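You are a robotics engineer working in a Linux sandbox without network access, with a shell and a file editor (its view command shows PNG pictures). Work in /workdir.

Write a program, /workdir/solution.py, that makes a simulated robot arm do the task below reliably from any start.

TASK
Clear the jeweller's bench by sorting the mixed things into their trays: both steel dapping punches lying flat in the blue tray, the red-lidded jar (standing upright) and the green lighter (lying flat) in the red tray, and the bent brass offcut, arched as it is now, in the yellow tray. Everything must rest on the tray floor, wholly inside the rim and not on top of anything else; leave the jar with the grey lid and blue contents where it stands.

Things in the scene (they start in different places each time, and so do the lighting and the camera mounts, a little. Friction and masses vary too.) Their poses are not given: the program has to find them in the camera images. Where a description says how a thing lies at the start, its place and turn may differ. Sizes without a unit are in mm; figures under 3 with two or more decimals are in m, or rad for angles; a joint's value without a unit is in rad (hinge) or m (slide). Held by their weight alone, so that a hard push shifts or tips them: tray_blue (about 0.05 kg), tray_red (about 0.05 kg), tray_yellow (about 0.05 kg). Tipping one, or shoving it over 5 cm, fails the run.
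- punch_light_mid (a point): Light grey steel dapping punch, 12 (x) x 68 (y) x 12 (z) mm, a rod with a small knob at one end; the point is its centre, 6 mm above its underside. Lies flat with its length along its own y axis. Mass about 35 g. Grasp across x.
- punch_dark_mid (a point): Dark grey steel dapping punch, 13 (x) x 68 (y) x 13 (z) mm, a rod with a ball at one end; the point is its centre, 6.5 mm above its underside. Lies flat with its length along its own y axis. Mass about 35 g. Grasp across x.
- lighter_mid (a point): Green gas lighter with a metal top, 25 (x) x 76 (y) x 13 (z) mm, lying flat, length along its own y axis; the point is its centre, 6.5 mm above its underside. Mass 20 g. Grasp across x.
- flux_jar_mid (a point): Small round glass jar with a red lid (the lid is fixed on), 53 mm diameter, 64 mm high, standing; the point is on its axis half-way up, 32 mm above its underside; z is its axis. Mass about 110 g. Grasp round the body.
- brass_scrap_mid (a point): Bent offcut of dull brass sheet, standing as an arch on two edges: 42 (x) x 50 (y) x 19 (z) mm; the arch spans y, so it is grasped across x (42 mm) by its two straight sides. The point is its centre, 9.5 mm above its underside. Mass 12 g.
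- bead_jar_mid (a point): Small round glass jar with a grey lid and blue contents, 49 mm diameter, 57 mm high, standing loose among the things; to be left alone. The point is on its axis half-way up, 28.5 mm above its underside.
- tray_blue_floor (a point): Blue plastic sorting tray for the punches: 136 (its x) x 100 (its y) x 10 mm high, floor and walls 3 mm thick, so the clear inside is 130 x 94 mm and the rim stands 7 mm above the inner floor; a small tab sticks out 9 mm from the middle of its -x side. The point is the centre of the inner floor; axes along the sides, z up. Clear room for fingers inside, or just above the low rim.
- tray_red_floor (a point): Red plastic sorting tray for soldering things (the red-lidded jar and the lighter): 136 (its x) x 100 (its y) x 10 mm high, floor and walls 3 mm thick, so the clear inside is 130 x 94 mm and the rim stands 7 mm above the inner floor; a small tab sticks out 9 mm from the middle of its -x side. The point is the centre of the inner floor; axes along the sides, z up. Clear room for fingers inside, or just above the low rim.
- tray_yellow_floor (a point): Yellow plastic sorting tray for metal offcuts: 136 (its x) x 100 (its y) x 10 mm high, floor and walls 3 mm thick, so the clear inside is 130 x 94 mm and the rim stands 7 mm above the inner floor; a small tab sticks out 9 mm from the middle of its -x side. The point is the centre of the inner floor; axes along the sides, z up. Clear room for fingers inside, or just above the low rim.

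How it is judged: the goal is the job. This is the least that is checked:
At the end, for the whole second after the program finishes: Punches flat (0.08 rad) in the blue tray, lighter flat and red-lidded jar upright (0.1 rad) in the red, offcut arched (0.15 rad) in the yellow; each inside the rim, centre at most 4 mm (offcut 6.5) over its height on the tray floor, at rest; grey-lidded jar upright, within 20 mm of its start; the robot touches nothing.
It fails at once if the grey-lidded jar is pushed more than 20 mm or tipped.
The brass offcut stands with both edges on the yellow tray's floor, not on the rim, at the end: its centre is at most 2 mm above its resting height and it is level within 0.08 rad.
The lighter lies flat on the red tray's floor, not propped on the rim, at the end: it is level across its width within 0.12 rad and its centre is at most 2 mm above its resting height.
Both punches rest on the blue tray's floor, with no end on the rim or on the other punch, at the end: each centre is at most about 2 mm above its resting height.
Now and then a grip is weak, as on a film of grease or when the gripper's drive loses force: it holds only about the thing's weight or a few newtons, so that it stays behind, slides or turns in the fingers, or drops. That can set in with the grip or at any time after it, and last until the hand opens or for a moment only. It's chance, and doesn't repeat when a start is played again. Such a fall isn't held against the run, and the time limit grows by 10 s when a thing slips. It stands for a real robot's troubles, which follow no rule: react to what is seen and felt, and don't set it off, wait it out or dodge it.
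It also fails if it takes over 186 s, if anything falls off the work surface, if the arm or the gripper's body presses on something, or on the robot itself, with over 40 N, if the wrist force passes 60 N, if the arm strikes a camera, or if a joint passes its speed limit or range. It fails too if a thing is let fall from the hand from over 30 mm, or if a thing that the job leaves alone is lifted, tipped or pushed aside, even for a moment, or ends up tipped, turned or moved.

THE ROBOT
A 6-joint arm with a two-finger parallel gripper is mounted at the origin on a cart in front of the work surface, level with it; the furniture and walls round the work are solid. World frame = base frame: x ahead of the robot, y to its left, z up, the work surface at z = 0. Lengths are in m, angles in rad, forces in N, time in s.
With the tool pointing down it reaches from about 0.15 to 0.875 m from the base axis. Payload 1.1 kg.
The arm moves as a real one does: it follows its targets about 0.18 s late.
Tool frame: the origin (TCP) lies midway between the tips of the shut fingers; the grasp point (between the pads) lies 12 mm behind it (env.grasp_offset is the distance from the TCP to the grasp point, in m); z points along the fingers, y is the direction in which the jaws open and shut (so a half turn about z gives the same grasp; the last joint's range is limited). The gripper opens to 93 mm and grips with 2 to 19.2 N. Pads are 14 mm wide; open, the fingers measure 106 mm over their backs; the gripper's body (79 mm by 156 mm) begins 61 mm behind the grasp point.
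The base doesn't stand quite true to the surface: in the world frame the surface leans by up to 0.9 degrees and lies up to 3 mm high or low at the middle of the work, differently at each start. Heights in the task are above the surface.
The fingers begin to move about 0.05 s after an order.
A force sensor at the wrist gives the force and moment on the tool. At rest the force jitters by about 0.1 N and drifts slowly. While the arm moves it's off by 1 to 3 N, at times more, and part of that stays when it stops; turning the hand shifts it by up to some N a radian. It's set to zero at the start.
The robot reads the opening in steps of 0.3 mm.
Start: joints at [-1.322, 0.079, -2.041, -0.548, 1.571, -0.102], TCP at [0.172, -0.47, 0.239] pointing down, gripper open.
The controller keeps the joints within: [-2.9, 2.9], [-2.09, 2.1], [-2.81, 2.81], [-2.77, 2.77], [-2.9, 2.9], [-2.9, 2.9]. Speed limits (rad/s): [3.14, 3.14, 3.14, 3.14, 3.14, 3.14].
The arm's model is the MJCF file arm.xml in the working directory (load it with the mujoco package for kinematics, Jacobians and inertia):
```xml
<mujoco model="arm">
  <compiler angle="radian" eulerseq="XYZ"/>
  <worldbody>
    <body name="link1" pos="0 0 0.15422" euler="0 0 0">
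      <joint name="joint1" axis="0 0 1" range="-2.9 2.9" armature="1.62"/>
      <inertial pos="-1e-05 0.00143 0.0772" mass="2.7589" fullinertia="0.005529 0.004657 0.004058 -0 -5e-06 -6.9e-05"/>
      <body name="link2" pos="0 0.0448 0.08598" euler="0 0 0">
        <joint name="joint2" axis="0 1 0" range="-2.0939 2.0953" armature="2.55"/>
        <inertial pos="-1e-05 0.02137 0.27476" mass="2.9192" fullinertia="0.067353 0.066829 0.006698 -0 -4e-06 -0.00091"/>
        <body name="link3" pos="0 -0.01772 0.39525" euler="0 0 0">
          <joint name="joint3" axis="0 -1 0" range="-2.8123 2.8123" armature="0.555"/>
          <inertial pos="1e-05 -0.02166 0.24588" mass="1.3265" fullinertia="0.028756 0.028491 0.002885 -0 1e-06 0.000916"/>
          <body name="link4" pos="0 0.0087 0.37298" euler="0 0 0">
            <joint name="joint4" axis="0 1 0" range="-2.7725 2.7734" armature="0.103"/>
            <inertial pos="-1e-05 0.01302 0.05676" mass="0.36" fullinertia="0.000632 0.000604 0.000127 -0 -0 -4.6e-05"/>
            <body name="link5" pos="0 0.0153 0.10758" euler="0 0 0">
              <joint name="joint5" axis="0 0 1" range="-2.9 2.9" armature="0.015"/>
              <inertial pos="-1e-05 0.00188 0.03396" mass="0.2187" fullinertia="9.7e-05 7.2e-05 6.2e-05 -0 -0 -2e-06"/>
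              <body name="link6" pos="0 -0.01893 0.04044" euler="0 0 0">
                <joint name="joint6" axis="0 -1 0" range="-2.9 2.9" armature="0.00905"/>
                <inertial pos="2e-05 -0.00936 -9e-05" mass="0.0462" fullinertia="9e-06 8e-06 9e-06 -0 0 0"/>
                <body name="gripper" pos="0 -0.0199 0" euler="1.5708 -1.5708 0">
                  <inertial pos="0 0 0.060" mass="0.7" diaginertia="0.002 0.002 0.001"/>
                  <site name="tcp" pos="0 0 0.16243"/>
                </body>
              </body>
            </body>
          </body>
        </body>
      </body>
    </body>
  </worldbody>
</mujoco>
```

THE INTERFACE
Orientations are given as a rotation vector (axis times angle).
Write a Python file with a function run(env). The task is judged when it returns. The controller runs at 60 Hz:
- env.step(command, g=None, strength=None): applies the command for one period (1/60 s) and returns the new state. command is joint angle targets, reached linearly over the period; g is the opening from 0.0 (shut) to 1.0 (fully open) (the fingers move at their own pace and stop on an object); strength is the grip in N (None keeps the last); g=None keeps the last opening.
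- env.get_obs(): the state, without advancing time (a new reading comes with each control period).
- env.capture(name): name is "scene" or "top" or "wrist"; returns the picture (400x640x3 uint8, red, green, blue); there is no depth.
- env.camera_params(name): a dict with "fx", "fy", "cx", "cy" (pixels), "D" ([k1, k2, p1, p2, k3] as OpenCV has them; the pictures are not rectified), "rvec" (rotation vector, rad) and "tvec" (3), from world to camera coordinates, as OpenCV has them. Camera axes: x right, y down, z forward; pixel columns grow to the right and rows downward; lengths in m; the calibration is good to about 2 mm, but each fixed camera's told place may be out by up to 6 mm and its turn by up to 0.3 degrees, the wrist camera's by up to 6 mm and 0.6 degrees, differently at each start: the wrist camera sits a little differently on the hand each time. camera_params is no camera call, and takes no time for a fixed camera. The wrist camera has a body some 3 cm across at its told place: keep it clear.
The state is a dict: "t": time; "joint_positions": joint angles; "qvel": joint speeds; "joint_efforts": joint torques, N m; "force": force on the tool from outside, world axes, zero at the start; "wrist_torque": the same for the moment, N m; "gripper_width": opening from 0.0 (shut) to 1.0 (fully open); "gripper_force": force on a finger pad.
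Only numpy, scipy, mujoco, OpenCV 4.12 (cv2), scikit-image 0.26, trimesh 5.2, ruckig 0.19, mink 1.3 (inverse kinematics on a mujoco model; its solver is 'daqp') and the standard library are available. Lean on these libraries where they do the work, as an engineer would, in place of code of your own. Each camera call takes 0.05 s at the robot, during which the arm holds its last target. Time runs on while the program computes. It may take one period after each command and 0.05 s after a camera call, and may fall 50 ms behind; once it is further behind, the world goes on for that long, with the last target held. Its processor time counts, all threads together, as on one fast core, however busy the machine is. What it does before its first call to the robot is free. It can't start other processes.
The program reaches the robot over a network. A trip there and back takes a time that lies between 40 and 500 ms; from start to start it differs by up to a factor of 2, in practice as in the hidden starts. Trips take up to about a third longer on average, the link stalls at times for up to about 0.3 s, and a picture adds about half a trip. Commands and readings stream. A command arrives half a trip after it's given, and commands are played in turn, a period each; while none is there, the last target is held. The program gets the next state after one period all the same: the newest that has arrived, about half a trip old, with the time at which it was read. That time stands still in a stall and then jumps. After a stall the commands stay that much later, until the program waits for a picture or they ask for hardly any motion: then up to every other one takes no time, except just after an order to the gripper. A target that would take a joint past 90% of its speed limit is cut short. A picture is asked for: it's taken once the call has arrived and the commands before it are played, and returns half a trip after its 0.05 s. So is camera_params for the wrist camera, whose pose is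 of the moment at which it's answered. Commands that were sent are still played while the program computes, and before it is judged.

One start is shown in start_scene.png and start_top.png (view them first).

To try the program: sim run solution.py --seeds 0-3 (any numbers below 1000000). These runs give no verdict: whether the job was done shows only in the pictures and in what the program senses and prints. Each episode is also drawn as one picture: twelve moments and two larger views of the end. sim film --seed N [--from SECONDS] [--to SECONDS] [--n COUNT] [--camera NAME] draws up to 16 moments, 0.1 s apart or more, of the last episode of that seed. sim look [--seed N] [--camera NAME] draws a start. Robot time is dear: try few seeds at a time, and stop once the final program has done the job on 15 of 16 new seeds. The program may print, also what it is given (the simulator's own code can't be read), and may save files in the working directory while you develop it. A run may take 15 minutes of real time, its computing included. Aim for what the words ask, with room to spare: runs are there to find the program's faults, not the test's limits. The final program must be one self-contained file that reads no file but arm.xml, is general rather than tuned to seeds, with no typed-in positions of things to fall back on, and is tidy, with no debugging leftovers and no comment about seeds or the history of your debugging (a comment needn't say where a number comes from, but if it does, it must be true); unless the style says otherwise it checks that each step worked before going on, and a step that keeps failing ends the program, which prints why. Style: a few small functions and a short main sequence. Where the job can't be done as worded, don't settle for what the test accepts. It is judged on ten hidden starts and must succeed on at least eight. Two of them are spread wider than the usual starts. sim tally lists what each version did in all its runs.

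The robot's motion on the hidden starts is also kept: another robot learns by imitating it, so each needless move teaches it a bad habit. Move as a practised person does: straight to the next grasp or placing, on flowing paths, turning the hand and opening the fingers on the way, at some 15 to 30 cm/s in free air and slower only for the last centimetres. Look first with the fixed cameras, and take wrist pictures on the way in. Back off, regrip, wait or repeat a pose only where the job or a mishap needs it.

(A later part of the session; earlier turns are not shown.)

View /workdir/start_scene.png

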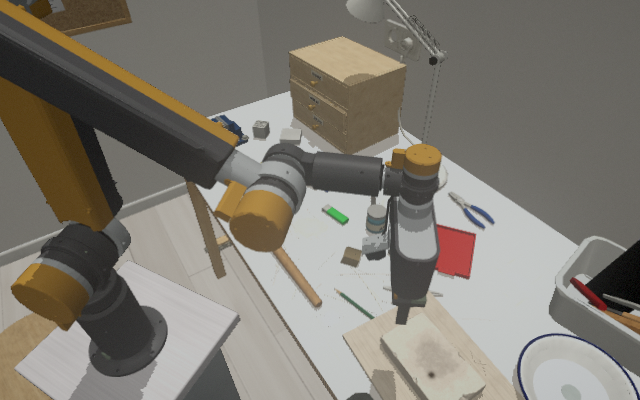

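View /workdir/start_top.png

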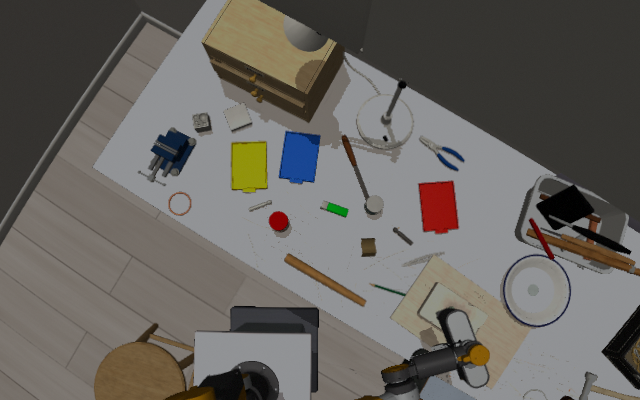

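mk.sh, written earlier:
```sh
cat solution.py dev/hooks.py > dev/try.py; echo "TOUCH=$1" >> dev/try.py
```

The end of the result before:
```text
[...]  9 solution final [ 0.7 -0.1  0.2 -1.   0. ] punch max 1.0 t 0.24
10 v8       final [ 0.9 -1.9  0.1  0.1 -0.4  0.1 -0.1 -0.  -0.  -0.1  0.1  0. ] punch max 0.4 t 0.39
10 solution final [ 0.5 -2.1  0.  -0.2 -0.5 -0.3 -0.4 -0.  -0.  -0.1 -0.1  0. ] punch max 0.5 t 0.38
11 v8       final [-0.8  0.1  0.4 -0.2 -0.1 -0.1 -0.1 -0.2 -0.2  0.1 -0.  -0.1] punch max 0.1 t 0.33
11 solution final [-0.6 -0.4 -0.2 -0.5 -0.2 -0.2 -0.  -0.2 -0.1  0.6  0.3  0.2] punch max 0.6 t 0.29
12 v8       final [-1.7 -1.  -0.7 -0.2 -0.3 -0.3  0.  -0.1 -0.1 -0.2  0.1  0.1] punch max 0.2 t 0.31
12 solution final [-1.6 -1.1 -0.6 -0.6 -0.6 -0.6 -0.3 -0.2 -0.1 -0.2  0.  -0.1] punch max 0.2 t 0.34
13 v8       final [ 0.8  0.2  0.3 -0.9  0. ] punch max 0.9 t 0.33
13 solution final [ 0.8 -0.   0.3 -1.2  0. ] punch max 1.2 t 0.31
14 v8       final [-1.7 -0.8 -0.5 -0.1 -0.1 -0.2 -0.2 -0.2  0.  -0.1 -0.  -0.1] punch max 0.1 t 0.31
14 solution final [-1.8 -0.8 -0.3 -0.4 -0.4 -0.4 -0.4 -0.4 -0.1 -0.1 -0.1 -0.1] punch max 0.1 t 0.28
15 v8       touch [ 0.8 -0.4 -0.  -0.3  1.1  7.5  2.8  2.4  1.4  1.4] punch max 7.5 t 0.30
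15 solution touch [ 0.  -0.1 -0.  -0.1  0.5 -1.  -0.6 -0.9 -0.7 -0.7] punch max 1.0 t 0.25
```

```bash
cd /workdir && cat solution.py
```

```bash
cd /workdir && sim tally | tail -40; cat dev/ends.py; cat dev/mk.sh
```

```text
"""Sort the things on a jeweller's bench into their trays.

The top camera maps the bench. Wrist pictures refine the map, and with it the true camera
mounts and the lean of the surface. Poses of things are (x, y, yaw); poses of the hand, which
always points down, are (x, y, z, yaw of the tool's x axis). Units: m, rad, N, s.
"""
import itertools
from dataclasses import dataclass

import cv2
import mink
import mujoco
import numpy as np
from scipy import fft
from scipy.ndimage import convolve1d

cv2.setNumThreads(1)


class Failure(Exception):
    """The job cannot go on."""


# ---------------------------------------------------------------- geometry

def box(x, y, z):
    """All points with these coordinates."""
    return np.stack(np.meshgrid(x, y, z, indexing="ij"), -1).reshape(-1, 3).astype(float)


def drum(radius, low, high):
    a = np.linspace(0, 2 * np.pi, 32, endpoint=False)
    return np.vstack([np.c_[radius * np.cos(a), radius * np.sin(a), np.full(32, z)] for z in (low, high)])


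def bar(width, height, y0, y1):
    """A bar of oval section lying along y."""
    x, z, y = drum(0.5, y0, y1).T
    return np.c_[x * width, y, (z + 0.5) * height]


def turn(yaw):
    return np.array([[np.cos(yaw), -np.sin(yaw)], [np.sin(yaw), np.cos(yaw)]])


def compose(pose, offset):
    """The pose that lies at an offset (x, y, yaw) in the frame of another."""
    return np.r_[pose[:2] + turn(pose[2]) @ offset[:2], pose[2] + offset[2]]


def area(pose, half_x, half_y):
    """Points that cover a rectangle on the bench."""
    points = box(np.linspace(-half_x, half_x, 25), np.linspace(-half_y, half_y, 25), (0,))
    return pose[:2] + points[:, :2] @ turn(pose[2]).T


def transform(rotation, position):
    matrix = np.eye(4)
    matrix[:3, :3], matrix[:3, 3] = rotation, position
    return matrix


def apply(matrix, points):
    """Send points through a homogeneous matrix."""
    out = points @ matrix[:, :-1].T + matrix[:, -1]
    return out[:, :-1] / out[:, -1:]


def ramp(value, low, high):
    return np.clip((value - low) / (high - low), 0, 1)


# ---------------------------------------------------------------- the things

@dataclass
class Kind:
    hull: np.ndarray            # the outline that is looked for
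    colour: str
    period: float               # it looks the same after this turn; 0 if it is round
    least_score: float          # a poorer match is not this thing
    tray: str = ""
    slot: float = 0             # its preferred place along the tray; negative is nearer the robot
    tip_height: float = 0       # of the fingertips above its underside, when held
    painted: np.ndarray = None  # the part that has the colour, if not all of it

    @property
    def half(self):
        return self.hull[:, :2].max(0)

    @property
    def height(self):
        return self.hull[:, 2].max()


WALL, FLOOR = 0.003, 0.003
# The outlines are as they show in the pictures; some lie a little inside the things' overall sizes.
TRAY = box((-0.0676, 0.0676), (-0.0496, 0.0496), (0, 0.0095))
PUNCH = bar(0.011, 0.011, -0.034, 0.034)
ARCH = np.vstack([box((-0.0188, 0.0188), (-y, y), (z,)) for y, z in ((0.025, 0), (0.017, 0.013), (0.005, 0.019))])
KINDS = {
    "blue tray": Kind(TRAY, "blue", np.pi, 1.0),
    "red tray": Kind(TRAY, "red", np.pi, 1.0),
    "yellow tray": Kind(TRAY, "yellow", np.pi, 1.0),
    "red jar": Kind(drum(0.0252, 0.0533, 0.0629), "red", 0, 0.7, "red tray", 0.019, 0.035),
    "lighter": Kind(bar(0.025, 0.013, -0.038, 0.038), "green", 2 * np.pi, 0.9, "red tray", -0.037, 0.0025,
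                    painted=bar(0.025, 0.013, -0.038, 0.020)),
    "offcut": Kind(ARCH, "brass", np.pi, 0.8, "yellow tray", -0.018, 0.007),
    "grey jar": Kind(drum(0.0245, 0.056, 0.057), "grey", 0, 0.5),
    "first punch": Kind(PUNCH, "grey", np.pi, 0.42, "blue tray", -0.002, 0.0015),
    "second punch": Kind(PUNCH, "grey", np.pi, 0.42, "blue tray", -0.036, 0.0015),
}
TRAYS = [name for name, kind in KINDS.items() if kind.hull is TRAY]
THINGS = [name for name, kind in KINDS.items() if kind.tray]
HUES = {"red": (0, 14), "brass": (38, 12), "yellow": (54, 12), "green": (128, 30), "blue": (218, 22)}
WORK_CENTRE, WORK_HALF = np.array([0.48, -0.17]), np.array([0.22, 0.42])    # the area that is searched
STROKE, GRIP = 0.093, 11


# ---------------------------------------------------------------- pictures

@dataclass
class View:
    image: np.ndarray           # rectified, and scaled so that the bench is white
    K: np.ndarray
    pose: np.ndarray            # camera to world, as told
    tool: np.ndarray = None     # tool to world, for a wrist picture
    opening: float = 0


def camera_pose(params):
    return np.linalg.inv(transform(cv2.Rodrigues(np.asarray(params["rvec"]))[0], params["tvec"]))


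def make_view(picture, params, pose, tool=None, opening=0):
    K = np.array([[params["fx"], 0, params["cx"]], [0, params["fy"], params["cy"]], [0, 0, 1]])
    maps = cv2.initUndistortRectifyMap(K, np.asarray(params["D"]), None, K, picture.shape[1::-1], cv2.CV_32FC1)
    image = np.maximum(cv2.remap(picture.astype(np.float32), *maps, cv2.INTER_CUBIC), 0)
    pixels = image[40:280:4, 120:520:4].reshape(-1, 3)
    saturation = np.ptp(pixels, axis=1) / (pixels.max(1) + 1)
    pale = pixels[saturation <= max(0.3, np.median(saturation))]
    white = np.median(pale[pale.sum(1) >= np.median(pale.sum(1))], axis=0)
    return View(image / white, K, pose, tool, opening)


def colour_share(image, colour):
    """How surely each pixel has the colour, in light or in shade."""
    floor = np.float32(0.12 if colour == "grey" else 0.02)      # keeps noise in the dark from passing for colour
    hue, saturation, _ = cv2.split(cv2.cvtColor(image + floor, cv2.COLOR_RGB2HSV))
    if colour == "grey":
        return ramp(saturation, 0.45, 0.2)
    centre, spread = HUES[colour]
    if colour == "brass":       # pale under glare, and duller than the yellow tray is in shade
        vivid = np.sqrt(ramp(saturation, 0.05, 0.35)) * (1 - ramp(saturation, 0.45, 0.55) * ramp(hue, 40, 43))
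    else:
        vivid = ramp(saturation, 0.15, 0.35)
    return vivid * ramp(np.abs((hue - centre + 180) % 360 - 180), spread, 0.6 * spread)


def fill(points, shape):
    """Soft mask of the convex hull of pixel positions."""
    mask = np.zeros((4 * shape[0], 4 * shape[1]), np.uint8)
    cv2.fillConvexPoly(mask, cv2.convexHull(np.round(4 * points + 1.5).astype(np.int32)), 255)
    return cv2.resize(mask, shape[::-1], interpolation=cv2.INTER_AREA) / np.float32(255)


def grow(mask, cells):
    return cv2.dilate(mask, cv2.getStructuringElement(cv2.MORPH_ELLIPSE, (2 * round(cells) + 1,) * 2))


def edge_field(image):
    """Edge strength, and the edge direction as a unit vector at twice its angle (so without sign)."""
    gx, gy = (np.atleast_3d(cv2.Sobel(image, cv2.CV_32F, *d, scale=1 / 8)) for d in ((1, 0), (0, 1)))
    field = np.array([(gx * gx - gy * gy).mean(2), (2 * gx * gy).mean(2)])
    size = np.hypot(*field) + 1e-12
    return np.sqrt(size), field / size


def feature_maps(patch, colour, step):
    """Four maps: the colour's share, the edge strength, and the edge direction weighted by it."""
    strength, direction = edge_field(np.log(cv2.GaussianBlur(patch, (0, 0), 0.0008 / step) + 0.05))
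    strength /= step
    strength = ramp(strength, 3, 18) * np.sqrt(strength / grow(strength, 0.003 / step))
    return np.array([colour_share(patch, colour), strength, *(strength * direction)], np.float32)


def outline_weights(mask, part=1):
    strength, direction = edge_field(cv2.GaussianBlur(mask, (0, 0), 0.4))
    return strength * part * direction / (strength * part).sum()


# Each score function maps how well a thing fits at each place; draw gives the mask of a set of its points.

def score_painted(correlate, kind, draw, step):
    """Its colour inside but not just outside, and edges along its outline."""
    body = draw(kind.hull)
    paint = body if kind.painted is None else draw(kind.painted)
    ring = grow(paint, 0.006 / step) - paint
    return correlate(paint / paint.sum() - ring / ring.sum(), 0 * body, *outline_weights(body))


def score_grey_lid(correlate, kind, draw, step):
    """A plain grey disc, with edges along its outline but not on a wider circle."""
    body = draw(kind.hull)
    near, inner = grow(body, 0.008 / step), 1 - grow(1 - body, 0.005 / step)
    edges = outline_weights(body) - 0.4 * outline_weights(draw(kind.hull * [1.35, 1.35, 1]))
    return correlate(near / near.sum(), -0.4 * inner / inner.sum(), *edges) - 1


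def score_punch(correlate, kind, draw, step):
    """A grey rod in quiet surroundings that stops at both ends; one that runs on is some other tool."""
    body, core, longer = (draw(kind.hull * scale) for scale in ([1, 1, 1], [0.4, 0.9, 1], [1, 3, 1]))
    around = grow(body, 0.012 / step) - grow(body, 0.006 / step)
    score = correlate(core / core.sum(), -0.4 * around / around.sum(), *outline_weights(body)) - 1
    ends = [0.3 * outline_weights(body, draw(kind.hull * [0.6, 0.15, 1] + [0, side * 0.034, 0]))
            - 0.4 * outline_weights(longer, draw(kind.hull * [3, 0.25, 1] + [0, side * 0.048, 0])) for side in (-1, 1)]
    return score + np.minimum(*(correlate(*end) for end in ends))


def correlator(maps):
    """A function that slides weights over the maps (over the last ones, if it is given fewer)."""
    size = [fft.next_fast_len(n, True) for n in maps.shape[1:]]
    spectra = fft.rfft2(maps, size)

    def correlate(*weights):
        rows, columns = np.subtract(maps.shape[1:], weights[0].shape) + 1
        product = spectra[-len(weights):] * fft.rfft2(np.array(weights, np.float32), size).conj()
        return fft.irfft2(product.sum(0), size)[:rows, :columns]
    return correlate


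def find_edges(share, amount, pixels, normals, reach):
    """Distance along each outward normal to where a region ends; NaN where that is not clear.

    The share of the region finds the edge; an amount that mixes linearly places it within a pixel.
    """
    s = np.arange(-reach - 4, reach + 4.1, 0.5)
    grid = (pixels[:, None] + s[:, None] * normals[:, None]).astype(np.float32)
    share, amount = (cv2.remap(m, grid, None, cv2.INTER_LINEAR, borderValue=np.nan) for m in (share, amount))
    fall = np.nan_to_num(convolve1d(share, np.r_[-np.ones(7), 0, np.ones(7)] / 7, axis=1))[:, 8:-8]
    best = np.argmax(fall - 0.1 * np.abs(s[8:-8]) / reach, axis=1)
    rows, near = np.arange(len(pixels))[:, None], best[:, None] + np.arange(5, 13)
    profile = amount[rows, near] - amount[rows, near[:, -1:]]
    distance = s[best + 5] - 0.25 + 0.5 * np.clip(profile / (profile[:, :2].max(1, keepdims=True) + 1e-6), 0, 1).sum(1)
    return np.where(fall[rows[:, 0], best] > 0.6, distance, np.nan)


# ---------------------------------------------------------------- the map

TOP, WRIST, SURFACE = slice(0, 6), slice(6, 12), slice(12, 15)


class Bench:
    """One robust fit, to all pictures so far, of the cameras' mounting errors, the surface and the poses."""

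    def __init__(self):
        self.spread = np.r_[[0.0035] * 3, [0.003] * 3,      # top camera: shift, turn
                            [0.0035] * 3, [0.006] * 3,      # wrist camera: shift, turn
                            0.002, 0.008, 0.008]            # surface: height, slopes
        self.prior, self.x, self.cov = 0 * self.spread, 0 * self.spread, np.diag(self.spread ** 2)
        self.rows, self.values = np.zeros((0, len(self.x))), np.zeros(0)    # all that was seen: rows @ x = values
        self.place = {}         # for each thing, where in x its present pose is
        self.base = {}          # for each thing on the map, the height of what it rests on
        self.decoys = []        # world points of marks and tools that were mistaken for a thing
        self.jar_seen = False   # a wrist picture has confirmed where the grey jar is

    def pose(self, name):
        return self.x[self.place[name]].copy()

    def put(self, name, pose, spread=(0.03, 0.03, 0.5)):
        """Enter a new, rough pose of a thing; earlier sightings stay with the pose it had then."""
        self.place[name] = np.arange(3) + len(self.x)
        self.x, self.prior, self.spread = np.r_[self.x, pose], np.r_[self.prior, pose], np.r_[self.spread, spread]
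        self.rows = np.pad(self.rows, ((0, 0), (0, 3)))
        self.base[name] = 0 if name in TRAYS else self.base_at(pose[:2])

    def loosen_trays(self, xy):
        """Allow for a thing that fell here having knocked a tray."""
        for tray in TRAYS:
            if self.beyond(tray, xy)[0] < 0.06:
                self.put(tray, self.pose(tray), (0.005, 0.005, 0.05))

    def reject(self, name):
        """What was taken for this thing is something else: leave it out of later searches."""
        frame = self.frame(self.pose(name), self.base.pop(name), self.x)
        hull = KINDS[name].hull
        self.decoys.append(apply(frame, hull * [1.2, 4 if hull is PUNCH else 1, 1]))

    def surface(self, xy):
        """Height of the surface, and its standard error."""
        row = np.r_[1, xy - WORK_CENTRE]
        return row @ self.x[SURFACE], np.sqrt(row @ self.cov[SURFACE, SURFACE] @ row)

    def beyond(self, name, points):
        """How far the points are outside a thing, seen from above; negative inside."""
        kind, pose = KINDS[name], self.pose(name)
        local = (np.atleast_2d(points) - pose[:2]) @ turn(pose[2])
        return (np.abs(local) - kind.half).max(1) if kind.period else np.hypot(*local.T) - kind.half[0]

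    def base_at(self, xy):
        return FLOOR * any(self.beyond(tray, xy)[0] < 0 for tray in TRAYS)

    def highest(self, points, but):
        """Height above the surface of the highest thing at any of the points."""
        heights = [0]
        for name in self.base.keys() - {but}:
            out = self.beyond(name, points)
            if name in TRAYS and out.max() < -WALL:
                heights.append(FLOOR)
            elif out.min() < 0:
                heights.append(self.base[name] + KINDS[name].height)
        return max(heights)

    def camera(self, view, x):
        error = x[TOP if view.tool is None else WRIST]
        return view.K @ np.linalg.inv(view.pose @ transform(cv2.Rodrigues(error[3:])[0], error[:3]))[:3]

    def frame(self, pose, base, x):
        """From the frame of a thing with this pose to the world."""
        level, slope = x[SURFACE][0], x[SURFACE][1:]
        lean, spin = (cv2.Rodrigues(np.array(v))[0] for v in ([slope[1], -slope[0], 0], [0, 0, pose[2]]))
        return transform(lean @ spin, [*pose[:2], level + slope @ (pose[:2] - WORK_CENTRE) + base])

    def pixels(self, view, name, points, x):
        """Where points in the frame of a thing, of the hand or of the world are in a picture."""
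        frame = {"hand": view.tool, "world": np.eye(4)}.get(name)
        if frame is None:
            frame = self.frame(x[self.place[name]], self.base[name], x)
        return apply(self.camera(view, x) @ frame, points)

    def unhidden(self, view, but):
< truncated lines 331-475 >
...ply(self.camera(view, self.x) @ self.frame(seen, self.base[name], self.x), points)
        sighting = (name, points, normals, (pixels * normals).sum(1), 1.0 if view.tool is None else 1.5)
        self.update(view, lambda reach: [sighting], (20,))
        return True

    def search(self, view, name, centre, half):
        """Look for a thing at any turn within centre +- half; True if it was found."""
        kind = KINDS[name]
        step, yaw_step = 0.008 if name in TRAYS else 0.004, 0.35
        if kind.colour == "grey":
            step, yaw_step = (0.0025, 0.175) if view.tool is None else (0.0015, 0.13)
        self.put(name, self.match(view, name, centre, half, step, np.arange(0, kind.period or yaw_step, yaw_step))[1])
        if self.locate(view, name, 0.5 if view.tool is None else 1):    # a wrist picture will check the top one
            return True
        del self.base[name]
        return False


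# ---------------------------------------------------------------- the arm

RATE, FAST, BRISK, SLOW, TURN_RATE = 60, 0.28, 0.18, 0.05, 1.6
LOOK_HEIGHT = 0.11      # of the fingertips, for wrist pictures and between things
RELEASE = 0.010         # how much the fingers open to let go
ASLANT = 1.0            # the jaws' turn to the tray for the jar: the hand's long body then reaches less far behind it


class Arm:
    """Follows straight legs, blended into a flowing path by a half-second window."""

    def __init__(self, env):
        model = mujoco.MjModel.from_xml_path("arm.xml")
        self.env, self.obs = env, env.get_obs()
        self.commanded = mink.Configuration(model, self.obs["joint_positions"])
        self.measured = mink.Configuration(model)
        self.task = mink.FrameTask("tcp", "site", position_cost=1, orientation_cost=1)
        tool = self.tool()
        self.target = np.r_[tool[:3, 3], np.arctan2(tool[1, 0], tool[0, 0])]
        self.home = self.target.copy()
        window = np.hanning(RATE // 2)
        self.weights = (window - 0.1 * RATE * np.gradient(window)) / window.sum()   # with a lead against the lag
        self.recent = np.tile(self.target, (len(window), 1))
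        self.opening = STROKE
        self.params = {name: env.camera_params(name) for name in ("top", "wrist")}
        self.mount = np.linalg.inv(tool) @ camera_pose(self.params["wrist"])

    def tool(self):
        self.measured.update(self.obs["joint_positions"])
        return self.measured.get_transform_frame_to_world("tcp", "site").as_matrix()

    def width(self):
        return self.obs["gripper_width"] * STROKE

    def is_empty(self):
        return self.width() < 0.004

    def tick(self):
        self.recent = np.vstack([self.recent[1:], self.target])
        *position, yaw = self.weights @ self.recent
        down = mink.SO3.from_z_radians(yaw) @ mink.SO3.from_x_radians(np.pi)
        self.task.set_target(mink.SE3.from_rotation_and_translation(down, np.array(position)))
        for _ in range(2):
            self.commanded.integrate_inplace(mink.solve_ik(self.commanded, [self.task], 1, "daqp", damping=1e-9), 1)
        self.obs = self.env.step(self.commanded.q, self.opening / STROKE, GRIP)

    def hold(self, seconds, until=lambda: False):
        for _ in range(round(seconds * RATE)):
            if until():
                return
            self.tick()

    def move(self, goal, speed, until=lambda: False):
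        """Run one leg, without stopping at its end."""
        change = goal - self.target
        seconds = max(np.linalg.norm(change[:3]) / speed, abs(change[3]) / TURN_RATE)
        for pose in np.linspace(self.target, goal, int(seconds * RATE) + 2)[1:]:
            if until():
                return
            self.target = pose
            self.tick()

    def move_z(self, z, speed, until=lambda: False):
        self.move(np.r_[self.target[:2], z, self.target[3]], speed, until)

    def lower(self, goal, until=lambda: False):
        """Come down to a pose, slowly over the last part, and stop there."""
        self.move(goal + [0, 0, 0.015, 0], BRISK, until)
        self.move(goal, SLOW, until)
        self.hold(0.45, until)

    def nearest_yaw(self, yaw, xy):
        """Of the hand's yaws that are the same grasp, the nearest that leaves the wrist room."""
        options = [a for a in yaw + np.pi * np.arange(-4, 5) if abs(a - np.arctan2(xy[1], xy[0])) < 2.2]
        return min(options, key=lambda a: abs(a - self.target[3]))

    def photograph(self, camera):
        picture = self.env.capture(camera)
        self.obs = self.env.get_obs()
        if camera == "top":
            return make_view(picture, self.params["top"], camera_pose(self.params["top"]))
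        return make_view(picture, self.params["wrist"], self.tool() @ self.mount, self.tool(), self.width())


# ---------------------------------------------------------------- planning

def hand_pose(arm, bench, pose, height):
    """The hand across a thing with this pose, at a height above the surface."""
    return np.r_[pose[:2], bench.surface(pose[:2])[0] + height, arm.nearest_yaw(pose[2] + np.pi / 2, pose)]


def finger_floor(bench, name, pose, opening):
    """The least height above the surface at which fingers, open across this pose, touch nothing else."""
    tips, backs = (np.vstack([area(compose(pose, [side * (opening + thick) / 2, 0, 0]), thick / 2 + 0.001, 0.008)
                              for side in (-1, 1)]) for thick in (0.007, 0.018))
    return max(bench.highest(tips, name) + 0.0015, bench.highest(backs, name) - 0.02)


def plan_grasp(bench, name):
    """The best grasp that has room: its offset from the thing's pose, the opening, the fingertips' height."""
    kind, pose = KINDS[name], bench.pose(name)
    if not kind.period:
        offsets = [(0, 0, bench.pose(kind.tray)[2] - pose[2] + ASLANT + a) for a in (0, -0.5, 0.5, -1, 1, 1.57)]
    elif kind.hull is ARCH:
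        offsets = [(0, 0, 0)]
    else:                   # beside a rim it can still be taken off its middle, or by its two ends
        offsets = [(0, y, 0) for y in (0, -0.012, 0.012, -0.02, 0.02)]
        offsets += [(x, 0, np.pi / 2) for x in (0, -0.003, 0.003, -0.006, 0.006)]
    wanted, options = bench.base[name] + kind.tip_height, []
    for offset, slack in itertools.product(offsets, (0.009, 0.006, 0.004)):
        opening = min(2 * (kind.half[int(offset[2] == np.pi / 2)] + slack), STROKE)
        height = max(wanted, finger_floor(bench, name, compose(pose, offset), opening))
        options.append((offset, opening, height))
        if height == wanted:
            break
    return min(options, key=lambda option: option[2])


def free_slot(bench, name):
    """A pose across its tray with room for the thing and the fingers, or None."""
    kind, tray = KINDS[name], bench.pose(KINDS[name].tray)
    room = 0.014 if kind.period else 0.005
    for x in sorted(kind.slot + 0.003 * np.arange(-30, 31), key=lambda x: abs(x - kind.slot)):
        pose = compose(tray, [x * np.sign(np.cos(tray[2])), 0, 0])
        if bench.highest(area(pose, kind.half[0] + room, kind.half[1] + 0.003), name) == FLOOR:
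            return pose
    return None


def plan_release(arm, bench, name):
    """For a thing just grasped: the pose it will have in its tray, and the pose of the grasp there."""
    slot, taken = free_slot(bench, name), bench.pose(name)
    if slot is None:
        raise Failure(f"there is no room for the {name} in the {KINDS[name].tray}")
    twist = arm.target[3] - np.pi / 2 - taken[2] if KINDS[name].period else ASLANT
    offset = np.r_[(arm.target[:2] - taken[:2]) @ turn(taken[2]), twist]
    slot[2] = hand_pose(arm, bench, compose(slot, offset), 0)[3] - np.pi / 2 - twist    # whichever way turns less
    return slot, compose(slot, offset)


def can_grasp(bench, name):
    return plan_grasp(bench, name)[2] < bench.base[name] + KINDS[name].height - 0.004


def lies_in_tray(bench, name, margin):
    """It is inside its tray, and this far from the rim and from the other things."""
    kind = KINDS[name]
    points = area(bench.pose(name), *(kind.half + margin))
    points = points[bench.beyond(name, points) < margin + 1e-6]
    return bench.beyond(kind.tray, points).max() < 0 and bench.highest(points, name) == FLOOR


def is_sorted(bench, name):
    """It rests on its tray's floor, and leaves room for what else belongs there."""
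    kind = KINDS[name]
    if not kind.period:     # a jar that leans on something shows only by its lid being out of place
        slot = free_slot(bench, name)
        return slot is not None and np.linalg.norm(bench.pose(name)[:2] - slot[:2]) < 0.006
    mates = [other for other in THINGS if other != name and KINDS[other].tray == kind.tray]
    return (lies_in_tray(bench, name, 0.002 if can_grasp(bench, name) else -0.0015)
            and all(lies_in_tray(bench, mate, -0.0015) or free_slot(bench, mate) is not None for mate in mates))


def plan_order(bench, start):
    """The shortest round in which the tall jar follows its neighbour in the tray, and in which
    the thin punches wait until the surface's height has been measured from close by."""
    def length(order):
        stops = [start] + [bench.pose(at)[:2] for name in order for at in (name, KINDS[name].tray)]
        return np.linalg.norm(np.diff(stops, axis=0), axis=1).sum()
    return min((order for order in itertools.permutations(THINGS)
                if order.index("lighter") < order.index("red jar") and KINDS[order[0]].hull is not PUNCH), key=length)


def carry_height(bench, name, start, end):
    """Height for the thing's underside: low, so that a drop does little harm, but over all in the way."""
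    way = end[:2] - start[:2]
    corridor = area(np.r_[start[:2] + way / 2, np.arctan2(way[1], way[0])], np.linalg.norm(way) / 2 + 0.03, 0.06)
    unmapped = 0.017 if bench.jar_seen else KINDS["grey jar"].height
    own = KINDS[name].height - KINDS[name].tip_height       # the fingers must not drag it if it stays behind
    return max(bench.highest(corridor, name), unmapped, own) + 0.018


# ---------------------------------------------------------------- the job

def survey(arm):
    """Map the bench from the start pose."""
    bench, view = Bench(), arm.photograph("top")
    for name in KINDS:
        if not bench.search(view, name, WORK_CENTRE, WORK_HALF) and name != "grey jar":
            raise Failure(f"the {name} is not to be seen")
    bench.calibrate(view)
    bench.calibrate(arm.photograph("wrist"))
    return bench


def see(arm, bench, name):
    """Stop and take a wrist picture of a thing; False if it is neither where expected nor near by."""
    arm.hold(0.6)
    view = arm.photograph("wrist")
    bench.calibrate(view)
    if "grey jar" in bench.base and not bench.jar_seen:
        bench.jar_seen = bench.locate(view, "grey jar")
    if name in bench.base and bench.locate(view, name):
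        return True
    return bench.search(view, name, arm.target[:2], 0.12)


def approach(arm, bench, name):
    """Fly to above a thing, shaping the hand on the way, and see just where it is."""
    pose = bench.pose(name)
    offset, opening, _ = plan_grasp(bench, name)
    arm.opening = STROKE if bench.needs_fingers() else opening      # wide open, both pads show
    arm.move(hand_pose(arm, bench, compose(pose, offset), LOOK_HEIGHT), FAST)
    if see(arm, bench, name):
        return True
    bench.put(name, pose)
    bench.reject(name)
    return False


def recover(arm, bench, name):
    """Clear the top camera's view to look for a lost thing, and go to it."""
    print(f"looking for the {name}")
    arm.move(arm.home, FAST)
    arm.hold(0.5)
    view = arm.photograph("top")
    for _ in range(3):
        if bench.search(view, name, WORK_CENTRE, WORK_HALF) and approach(arm, bench, name):
            return
    raise Failure(f"the {name} is lost, or has fallen over")


def grasp(arm, bench, name, deeper):
    """Close on a thing; gives the fingertips' height above its underside, or None if nothing is held."""
    if not can_grasp(bench, name):
        raise Failure(f"there is no room for the fingers beside the {name}")
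    offset, arm.opening, height = plan_grasp(bench, name)
    pose = compose(bench.pose(name), offset)
    height += 1.5 * bench.surface(pose[:2])[1] - deeper
    arm.move(hand_pose(arm, bench, pose, LOOK_HEIGHT - 0.025), BRISK)
    arm.lower(hand_pose(arm, bench, pose, height))
    arm.opening = 0
    arm.hold(0.2)
    arm.hold(1.2, until=lambda: arm.obs["gripper_force"] > 0.1 or arm.is_empty())
    return None if arm.is_empty() else height - bench.base[name]


def deliver(arm, bench, name, tip_height):
    """Carry the held thing to its tray and set it down; False if it slipped out on the way."""
    slot, pose = plan_release(arm, bench, name)
    carry = tip_height + carry_height(bench, name, arm.target, slot)
    release = max(FLOOR + tip_height + 0.0005, finger_floor(bench, name, pose, arm.width() + RELEASE))
    del bench.base[name]
    arm.move_z(bench.surface(arm.target[:2])[0] + carry, BRISK, arm.is_empty)
    arm.move(hand_pose(arm, bench, pose, carry), FAST, arm.is_empty)
    arm.lower(hand_pose(arm, bench, pose, release + 1.5 * bench.surface(pose[:2])[1]), arm.is_empty)
    if arm.is_empty():
        return False
    arm.opening = min(arm.width() + RELEASE, STROKE)
    arm.hold(0.15)
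    bench.put(name, slot)
    return True


def rise(arm, bench):
    arm.move_z(bench.surface(arm.target[:2])[0] + LOOK_HEIGHT, BRISK)


def go_back(arm, bench):
    """Go to look at the place where the hand was found empty, and open it once it is clear."""
    xy = arm.tool()[:2, 3]
    z = bench.surface(xy)[0] + LOOK_HEIGHT
    arm.move_z(max(arm.target[2], z - 0.01), BRISK)
    arm.move(np.r_[xy, z, arm.target[3]], BRISK)
    arm.hold(0.15)
    arm.opening = STROKE


def sort_thing(arm, bench, name):
    """Move a thing until it is seen to lie in its tray."""
    seen = approach(arm, bench, name)
    for tries in itertools.count():
        if not seen:
            recover(arm, bench, name)
        if is_sorted(bench, name):
            return
        if tries == 6:
            raise Failure(f"the {name} is still not in the {KINDS[name].tray}")
        tip_height = grasp(arm, bench, name, deeper=0.0007 * min(tries, 3))     # it may have been held too high
        if tip_height is None:
            print(f"the fingers shut on nothing where the {name} seemed to be")
            bench.reject(name)
            go_back(arm, bench)
        elif deliver(arm, bench, name, tip_height):
            rise(arm, bench)
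        else:
            print(f"the {name} slipped out")
            bench.loosen_trays(arm.tool()[:2, 3])
            go_back(arm, bench)
        seen = see(arm, bench, name)


def run(env):
    arm = Arm(env)
    try:
        bench = survey(arm)
        for name in plan_order(bench, arm.target[:2]):
            sort_thing(arm, bench, name)
        print("all sorted")
    except Failure as failure:
        print("stopped:", failure)
```

```text
version 1, dev/probe.py: 2 runs, on seeds 0-1; peak wrist force 0 N, highest fall 0 mm, largest shift of a thing to be left alone 0 mm
version 2, dev/probe2.py: 1 runs, on seeds 0; peak wrist force 29 N, highest fall 0 mm, largest shift of a thing to be left alone 0 mm
version 3, dev/try.py: 1 runs, on seeds 1; peak wrist force 18 N, highest fall 1 mm, largest shift of a thing to be left alone 0 mm
version 4, dev/try.py: 4 runs, on seeds 2-5; peak wrist force 22 N, highest fall 1 mm, largest shift of a thing to be left alone 0 mm
version 5, dev/try.py: 4 runs, on seeds 18,27,44,76; peak wrist force 6 N, highest fall 1 mm, largest shift of a thing to be left alone 0 mm
version 6, dev/try.py: 4 runs, on seeds 6-9; peak wrist force 61 N, highest fall 12 mm, largest shift of a thing to be left alone 3 mm
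version 7, dev/try.py: 2 runs, on seeds 6-7; peak wrist force 61 N, highest fall 9 mm, largest shift of a thing to be left alone 0 mm
version 8, solution.py: 16 runs, on seeds 1000-1015; peak wrist force 8 N, highest fall 1 mm, largest shift of a thing to be left alone 0 mm
version 9, dev/try.py: 1 runs, on seeds 1014; peak wrist force 15 N, highest fall 1 mm, largest shift of a thing to be left alone 0 mm
The program as it stands hasn't run.
import sys,cv2,numpy as np
O=[]
for f in sorted(sys.argv[1:]):
    im=cv2.imread(f);o=np.hstack([cv2.resize(im[790:970,730:1050],None,fx=2.5,fy=2.5,interpolation=cv2.INTER_CUBIC),cv2.resize(im[740:980,150:430],(525,450),interpolation=cv2.INTER_CUBIC)]);cv2.putText(o,f[5:-4],(5,440),0,.8,(0,0,255),2);O.append(o)
cv2.imwrite('dev/m2.png',np.vstack(O))
cat solution.py dev/hooks.py > dev/try.py; echo "TOUCH=$1" >> dev/try.py
```

```bash
cd /workdir && sed -n 329,480p solution.py
```

```bash
cd /workdir && sim run solution.py --seeds 1014 ; python dev/ends.py pics/film_*_1014.png; ls pics | tail -5
```

```text

    def unhidden(self, view, but):
        """Mask of the pixels that show neither the hand, a decoy nor another of the loose things."""
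        parts = [(name, KINDS[name].hull * [1.2, 1.1, 1]) for name in self.base.keys() - {but, *TRAYS}]
        parts += [("world", points) for points in self.decoys]
        if view.tool is not None:
            gap = view.opening / 2
            finger = np.vstack([box((-0.01, 0.01), (gap - 0.002, gap + 0.009), (0.002,)),
                                box((-0.017, 0.017), (gap - 0.002, gap + 0.022), (-0.075,))])
            body = box((-0.02, 0.016), (-0.09, 0.09), (-0.07, -0.12))
            parts += [("hand", part) for part in (finger, finger * [1, -1, 1], body)]
        mask = np.ones(view.image.shape[:2], np.float32)
        for name, points in parts:
            corners = self.pixels(view, name, points, self.x)
            if name == "hand" or np.abs(corners).max() < 1000:
                cv2.fillConvexPoly(mask, cv2.convexHull(corners.round().astype(np.int32)), 0)
        return mask

    # Sightings are (name, points in its frame, image normals, seen offsets along them, error in pixels).

    def edge_sighting(self, view, name, share, amount, reach):
        """Where the outline of a tray or of the red lid is seen."""
        hull = KINDS[name].hull
        corners = self.pixels(view, name, hull, self.x)
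        if np.abs(corners).max() > 1500:
            return name, hull[:0], corners[:0], np.zeros(0), 1
        start = cv2.convexHull(corners.astype(np.float32), returnPoints=False)[:, 0]
        points, normals = [], []
        for a, b in zip(start, np.roll(start, -1)):
            along = corners[b] - corners[a]
            count = max(1, int(np.linalg.norm(along) / 6))
            points += [hull[a] + (i + 0.5) / count * (hull[b] - hull[a]) for i in range(count)]
            normals += [np.array([along[1], -along[0]]) / np.linalg.norm(along)] * count
        points, normals = np.array(points), np.array(normals)
        pixels = self.pixels(view, name, points, self.x)
        offsets = (pixels * normals).sum(1) + find_edges(share, amount, pixels, normals, reach)
        keep = np.isfinite(offsets) & ((np.abs(points[:, 1]) > 0.026) | (name not in TRAYS))    # not the tab
        keep &= keep.sum() >= 18    # a sliver at the edge of the picture is too easily misread
        return name, points[keep], normals[keep], offsets[keep], 1.0

    def finger_sighting(self, view, reach):
        """Where the tips of the black finger pads are seen; they tie the camera to the hand."""
        gap, tip = view.opening / 2 - 0.0003, -0.0023     # the pads end a little short of the TCP
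        points = np.vstack([box(np.linspace(-0.003, 0.003, 5), (-gap, gap), (tip,)),
                            box((0.0068,), (-gap - 0.001, -gap - 0.0015, gap + 0.001, gap + 0.0015), (tip,))])
        normals = np.array([(0, -1) if x > 0.005 else (-np.sign(y), 0) for x, y, _ in points])
        pixels = self.pixels(view, "hand", points, self.x)
        light = view.image.max(2)
        dark = -2 * np.log(np.clip(light, 0.09, 0.6))
        offsets = (pixels * normals).sum(1) + find_edges(dark, -light, pixels, normals, reach)
        keep = np.isfinite(offsets)
        return "hand", points[keep], normals[keep], offsets[keep], 0.6

    def linearise(self, view, name, points, normals, offsets, error):
        """A sighting as rows and values, in units of its error."""
        def predict(x):
            return (self.pixels(view, name, points, x) * normals).sum(1) / error

        now, rows = predict(self.x), np.zeros((len(points), len(self.x)))
        for i in (*range(SURFACE.stop), *self.place.get(name, ())):
            rows[:, i] = (predict(self.x + 1e-6 * (np.arange(len(self.x)) == i)) - now) / 1e-6
        return rows, offsets / error - now + rows @ self.x

    def update(self, view, sight, reaches):
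        """Add the sightings that sight(reach) gives, and refit; the many outvote the few that are wrong."""
        for reach in reaches:
            new = [self.linearise(view, *sighting) for sighting in sight(reach) if len(sighting[1])]
            rows, values = (np.concatenate(parts) for parts in zip((self.rows, self.values), *new))
            for scale in np.geomspace(reach, 0.7, 6):
                weighted = rows.T / (1 + ((rows @ self.x - values) / scale) ** 2)
                information = weighted @ rows + np.diag(self.spread ** -2)
                self.x = np.linalg.solve(information, weighted @ values + self.prior / self.spread ** 2)
        self.rows, self.values, self.cov = rows, values, np.linalg.inv(information)

    def needs_fingers(self):
        """The wrist camera's height above the fingertips is still to be measured."""
        return self.cov[WRIST, WRIST][2, 2] > 0.0007 ** 2

    def measure_fingers(self, view):
        """Tie the wrist camera to the wide open fingers, if all of their tips' edges show and agree."""
        before = self.x, self.cov, self.rows, self.values
        self.update(view, lambda reach: [self.finger_sighting(view, reach)], (18, 6, 3))
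        _, points, normals, offsets, _ = self.finger_sighting(view, 3)
        misses = (self.pixels(view, "hand", points, self.x) * normals).sum(1) - offsets
        if (np.abs(misses) < 0.7).sum() < 13 or np.abs(self.x[WRIST][:3]).max() > 0.009:
            self.x, self.cov, self.rows, self.values = before

    def calibrate(self, view):
        """Fit the cameras, the surface, the trays and the red lid to a picture."""
        if self.needs_fingers() and view.opening > 0.95 * STROKE:
            self.measure_fingers(view)
        names = [name for name in (*TRAYS, "red jar") if self.base.get(name) == 0]
        shares = {name: np.where(self.unhidden(view, name) > 0, colour_share(view.image, KINDS[name].colour), np.nan)
                  for name in names}
        chroma = view.image.max(2) - view.image.min(2)
        self.update(view, lambda reach: [self.edge_sighting(view, n, shares[n], chroma, reach) for n in names],
                    (5, 3) if view.tool is None else (24, 8, 3))

    def match(self, view, name, centre, half, step, yaws):
        """Best (score, pose) of a thing within centre +- half, in the picture redrawn from above."""
        kind, base = KINDS[name], self.base.get(name, 0)
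        pad = int((np.linalg.norm(kind.half) + 0.024) / step)
        cells = np.round(np.broadcast_to(half, 2) / step).astype(int)
        corner = -(cells + pad) * step
        grid = np.array([[step, 0, corner[0]], [0, step, corner[1]], [0, 0, kind.hull[:, 2].mean()], [0, 0, 1]])
        camera = self.camera(view, self.x)
        to_picture = camera @ self.frame(np.r_[centre, 0], base, self.x) @ grid
        patch, seen = (cv2.warpPerspective(image, to_picture, 2 * (cells + pad) + 1,
                                           flags=cv2.INTER_LINEAR | cv2.WARP_INVERSE_MAP)
                       for image in (view.image, self.unhidden(view, name)))
        maps = feature_maps(patch, kind.colour, step)
        maps[1:] *= 1 - grow(1 - seen, 1)
        correlate = correlator(maps)
        places = centre + np.dstack(np.meshgrid(*(np.arange(-n, n + 1) * step for n in cells)))
        far_out = 0.2 * (((places - centre) / half) ** 4).sum(2) + (np.abs(places - WORK_CENTRE) > WORK_HALF).any(2)
        score_map = score_punch if kind.hull is PUNCH else score_grey_lid if kind.colour == "grey" else score_painted
        best = (-np.inf, None)
        for yaw in yaws:
            to_grid = np.linalg.solve(to_picture, camera @ self.frame(np.r_[centre, yaw], base, self.x))
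            scores = score_map(correlate, kind, lambda p: fill(apply(to_grid, p) - cells, (2 * pad + 1,) * 2), step)
            _, score, _, at = cv2.minMaxLoc(scores - far_out)
            if score > best[0]:
                best = (score, np.r_[places[at[::-1]], yaw])
        return best

    def locate(self, view, name, demand=0.7):
        """Refine the pose of a thing that is about where the map has it; False if it is not there.

        demand scales the least score: a weaker match will do where the thing is expected.
        """
        kind, pose = KINDS[name], self.pose(name)
        yaws = pose[2] + (np.linspace(-0.18, 0.18, 7) if kind.period else np.zeros(1))
        starts = [(pose[:2], yaws)]
        if kind.hull is ARCH:           # it looks much the same after a quarter turn
            starts.append((pose[:2], yaws + np.pi / 2))
        if kind.painted is not None:    # the metal top may be at the other end of the green body
            starts.append((compose(pose, 2 * kind.painted.mean(0))[:2], yaws + np.pi))
        step = 0.003 if name in TRAYS else 0.001
        matches = [self.match(view, name, at, 0.012, step, angles) for at, angles in starts]
        score, seen = max(matches, key=lambda match: match[0])
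        if score < demand * kind.least_score:
            return False
        if name in TRAYS or abs(seen[2] - pose[2]) > 0.1 or np.linalg.norm(seen[:2] - pose[:2]) > 0.004:
            self.put(name, seen)
        points = box((0,), (-0.025, -0.025, 0.025, 0.025), (kind.hull[:, 2].mean(),))
        normals = np.tile(np.eye(2), (2, 1))
        pixels = apply(self.camera(view, self.x) @ self.frame(seen, self.base[name], self.x), points)
        sighting = (name, points, normals, (pixels * normals).sum(1), 1.0 if view.tool is None else 1.5)
        self.update(view, lambda reach: [sighting], (20,))
        return True

    def search(self, view, name, centre, half):
```

```text
seed 1014: ran (36.05 s, 0.81 s of it while the program computed)
  peaks (forces smoothed over 0.04 s; joint_speed as a share of its limit): {'wrist_N': 2.0, 'joint_speed': 0.49}
  printed:
    all sorted
seed 1014 drawn, picture: /workdir/pics/film_36_1014.png
1 run
look_8.png
look_9.png
part_0_5.png
part_1_6.png
part_2_6.png
```

View /workdir/pics/film_36_1014.png

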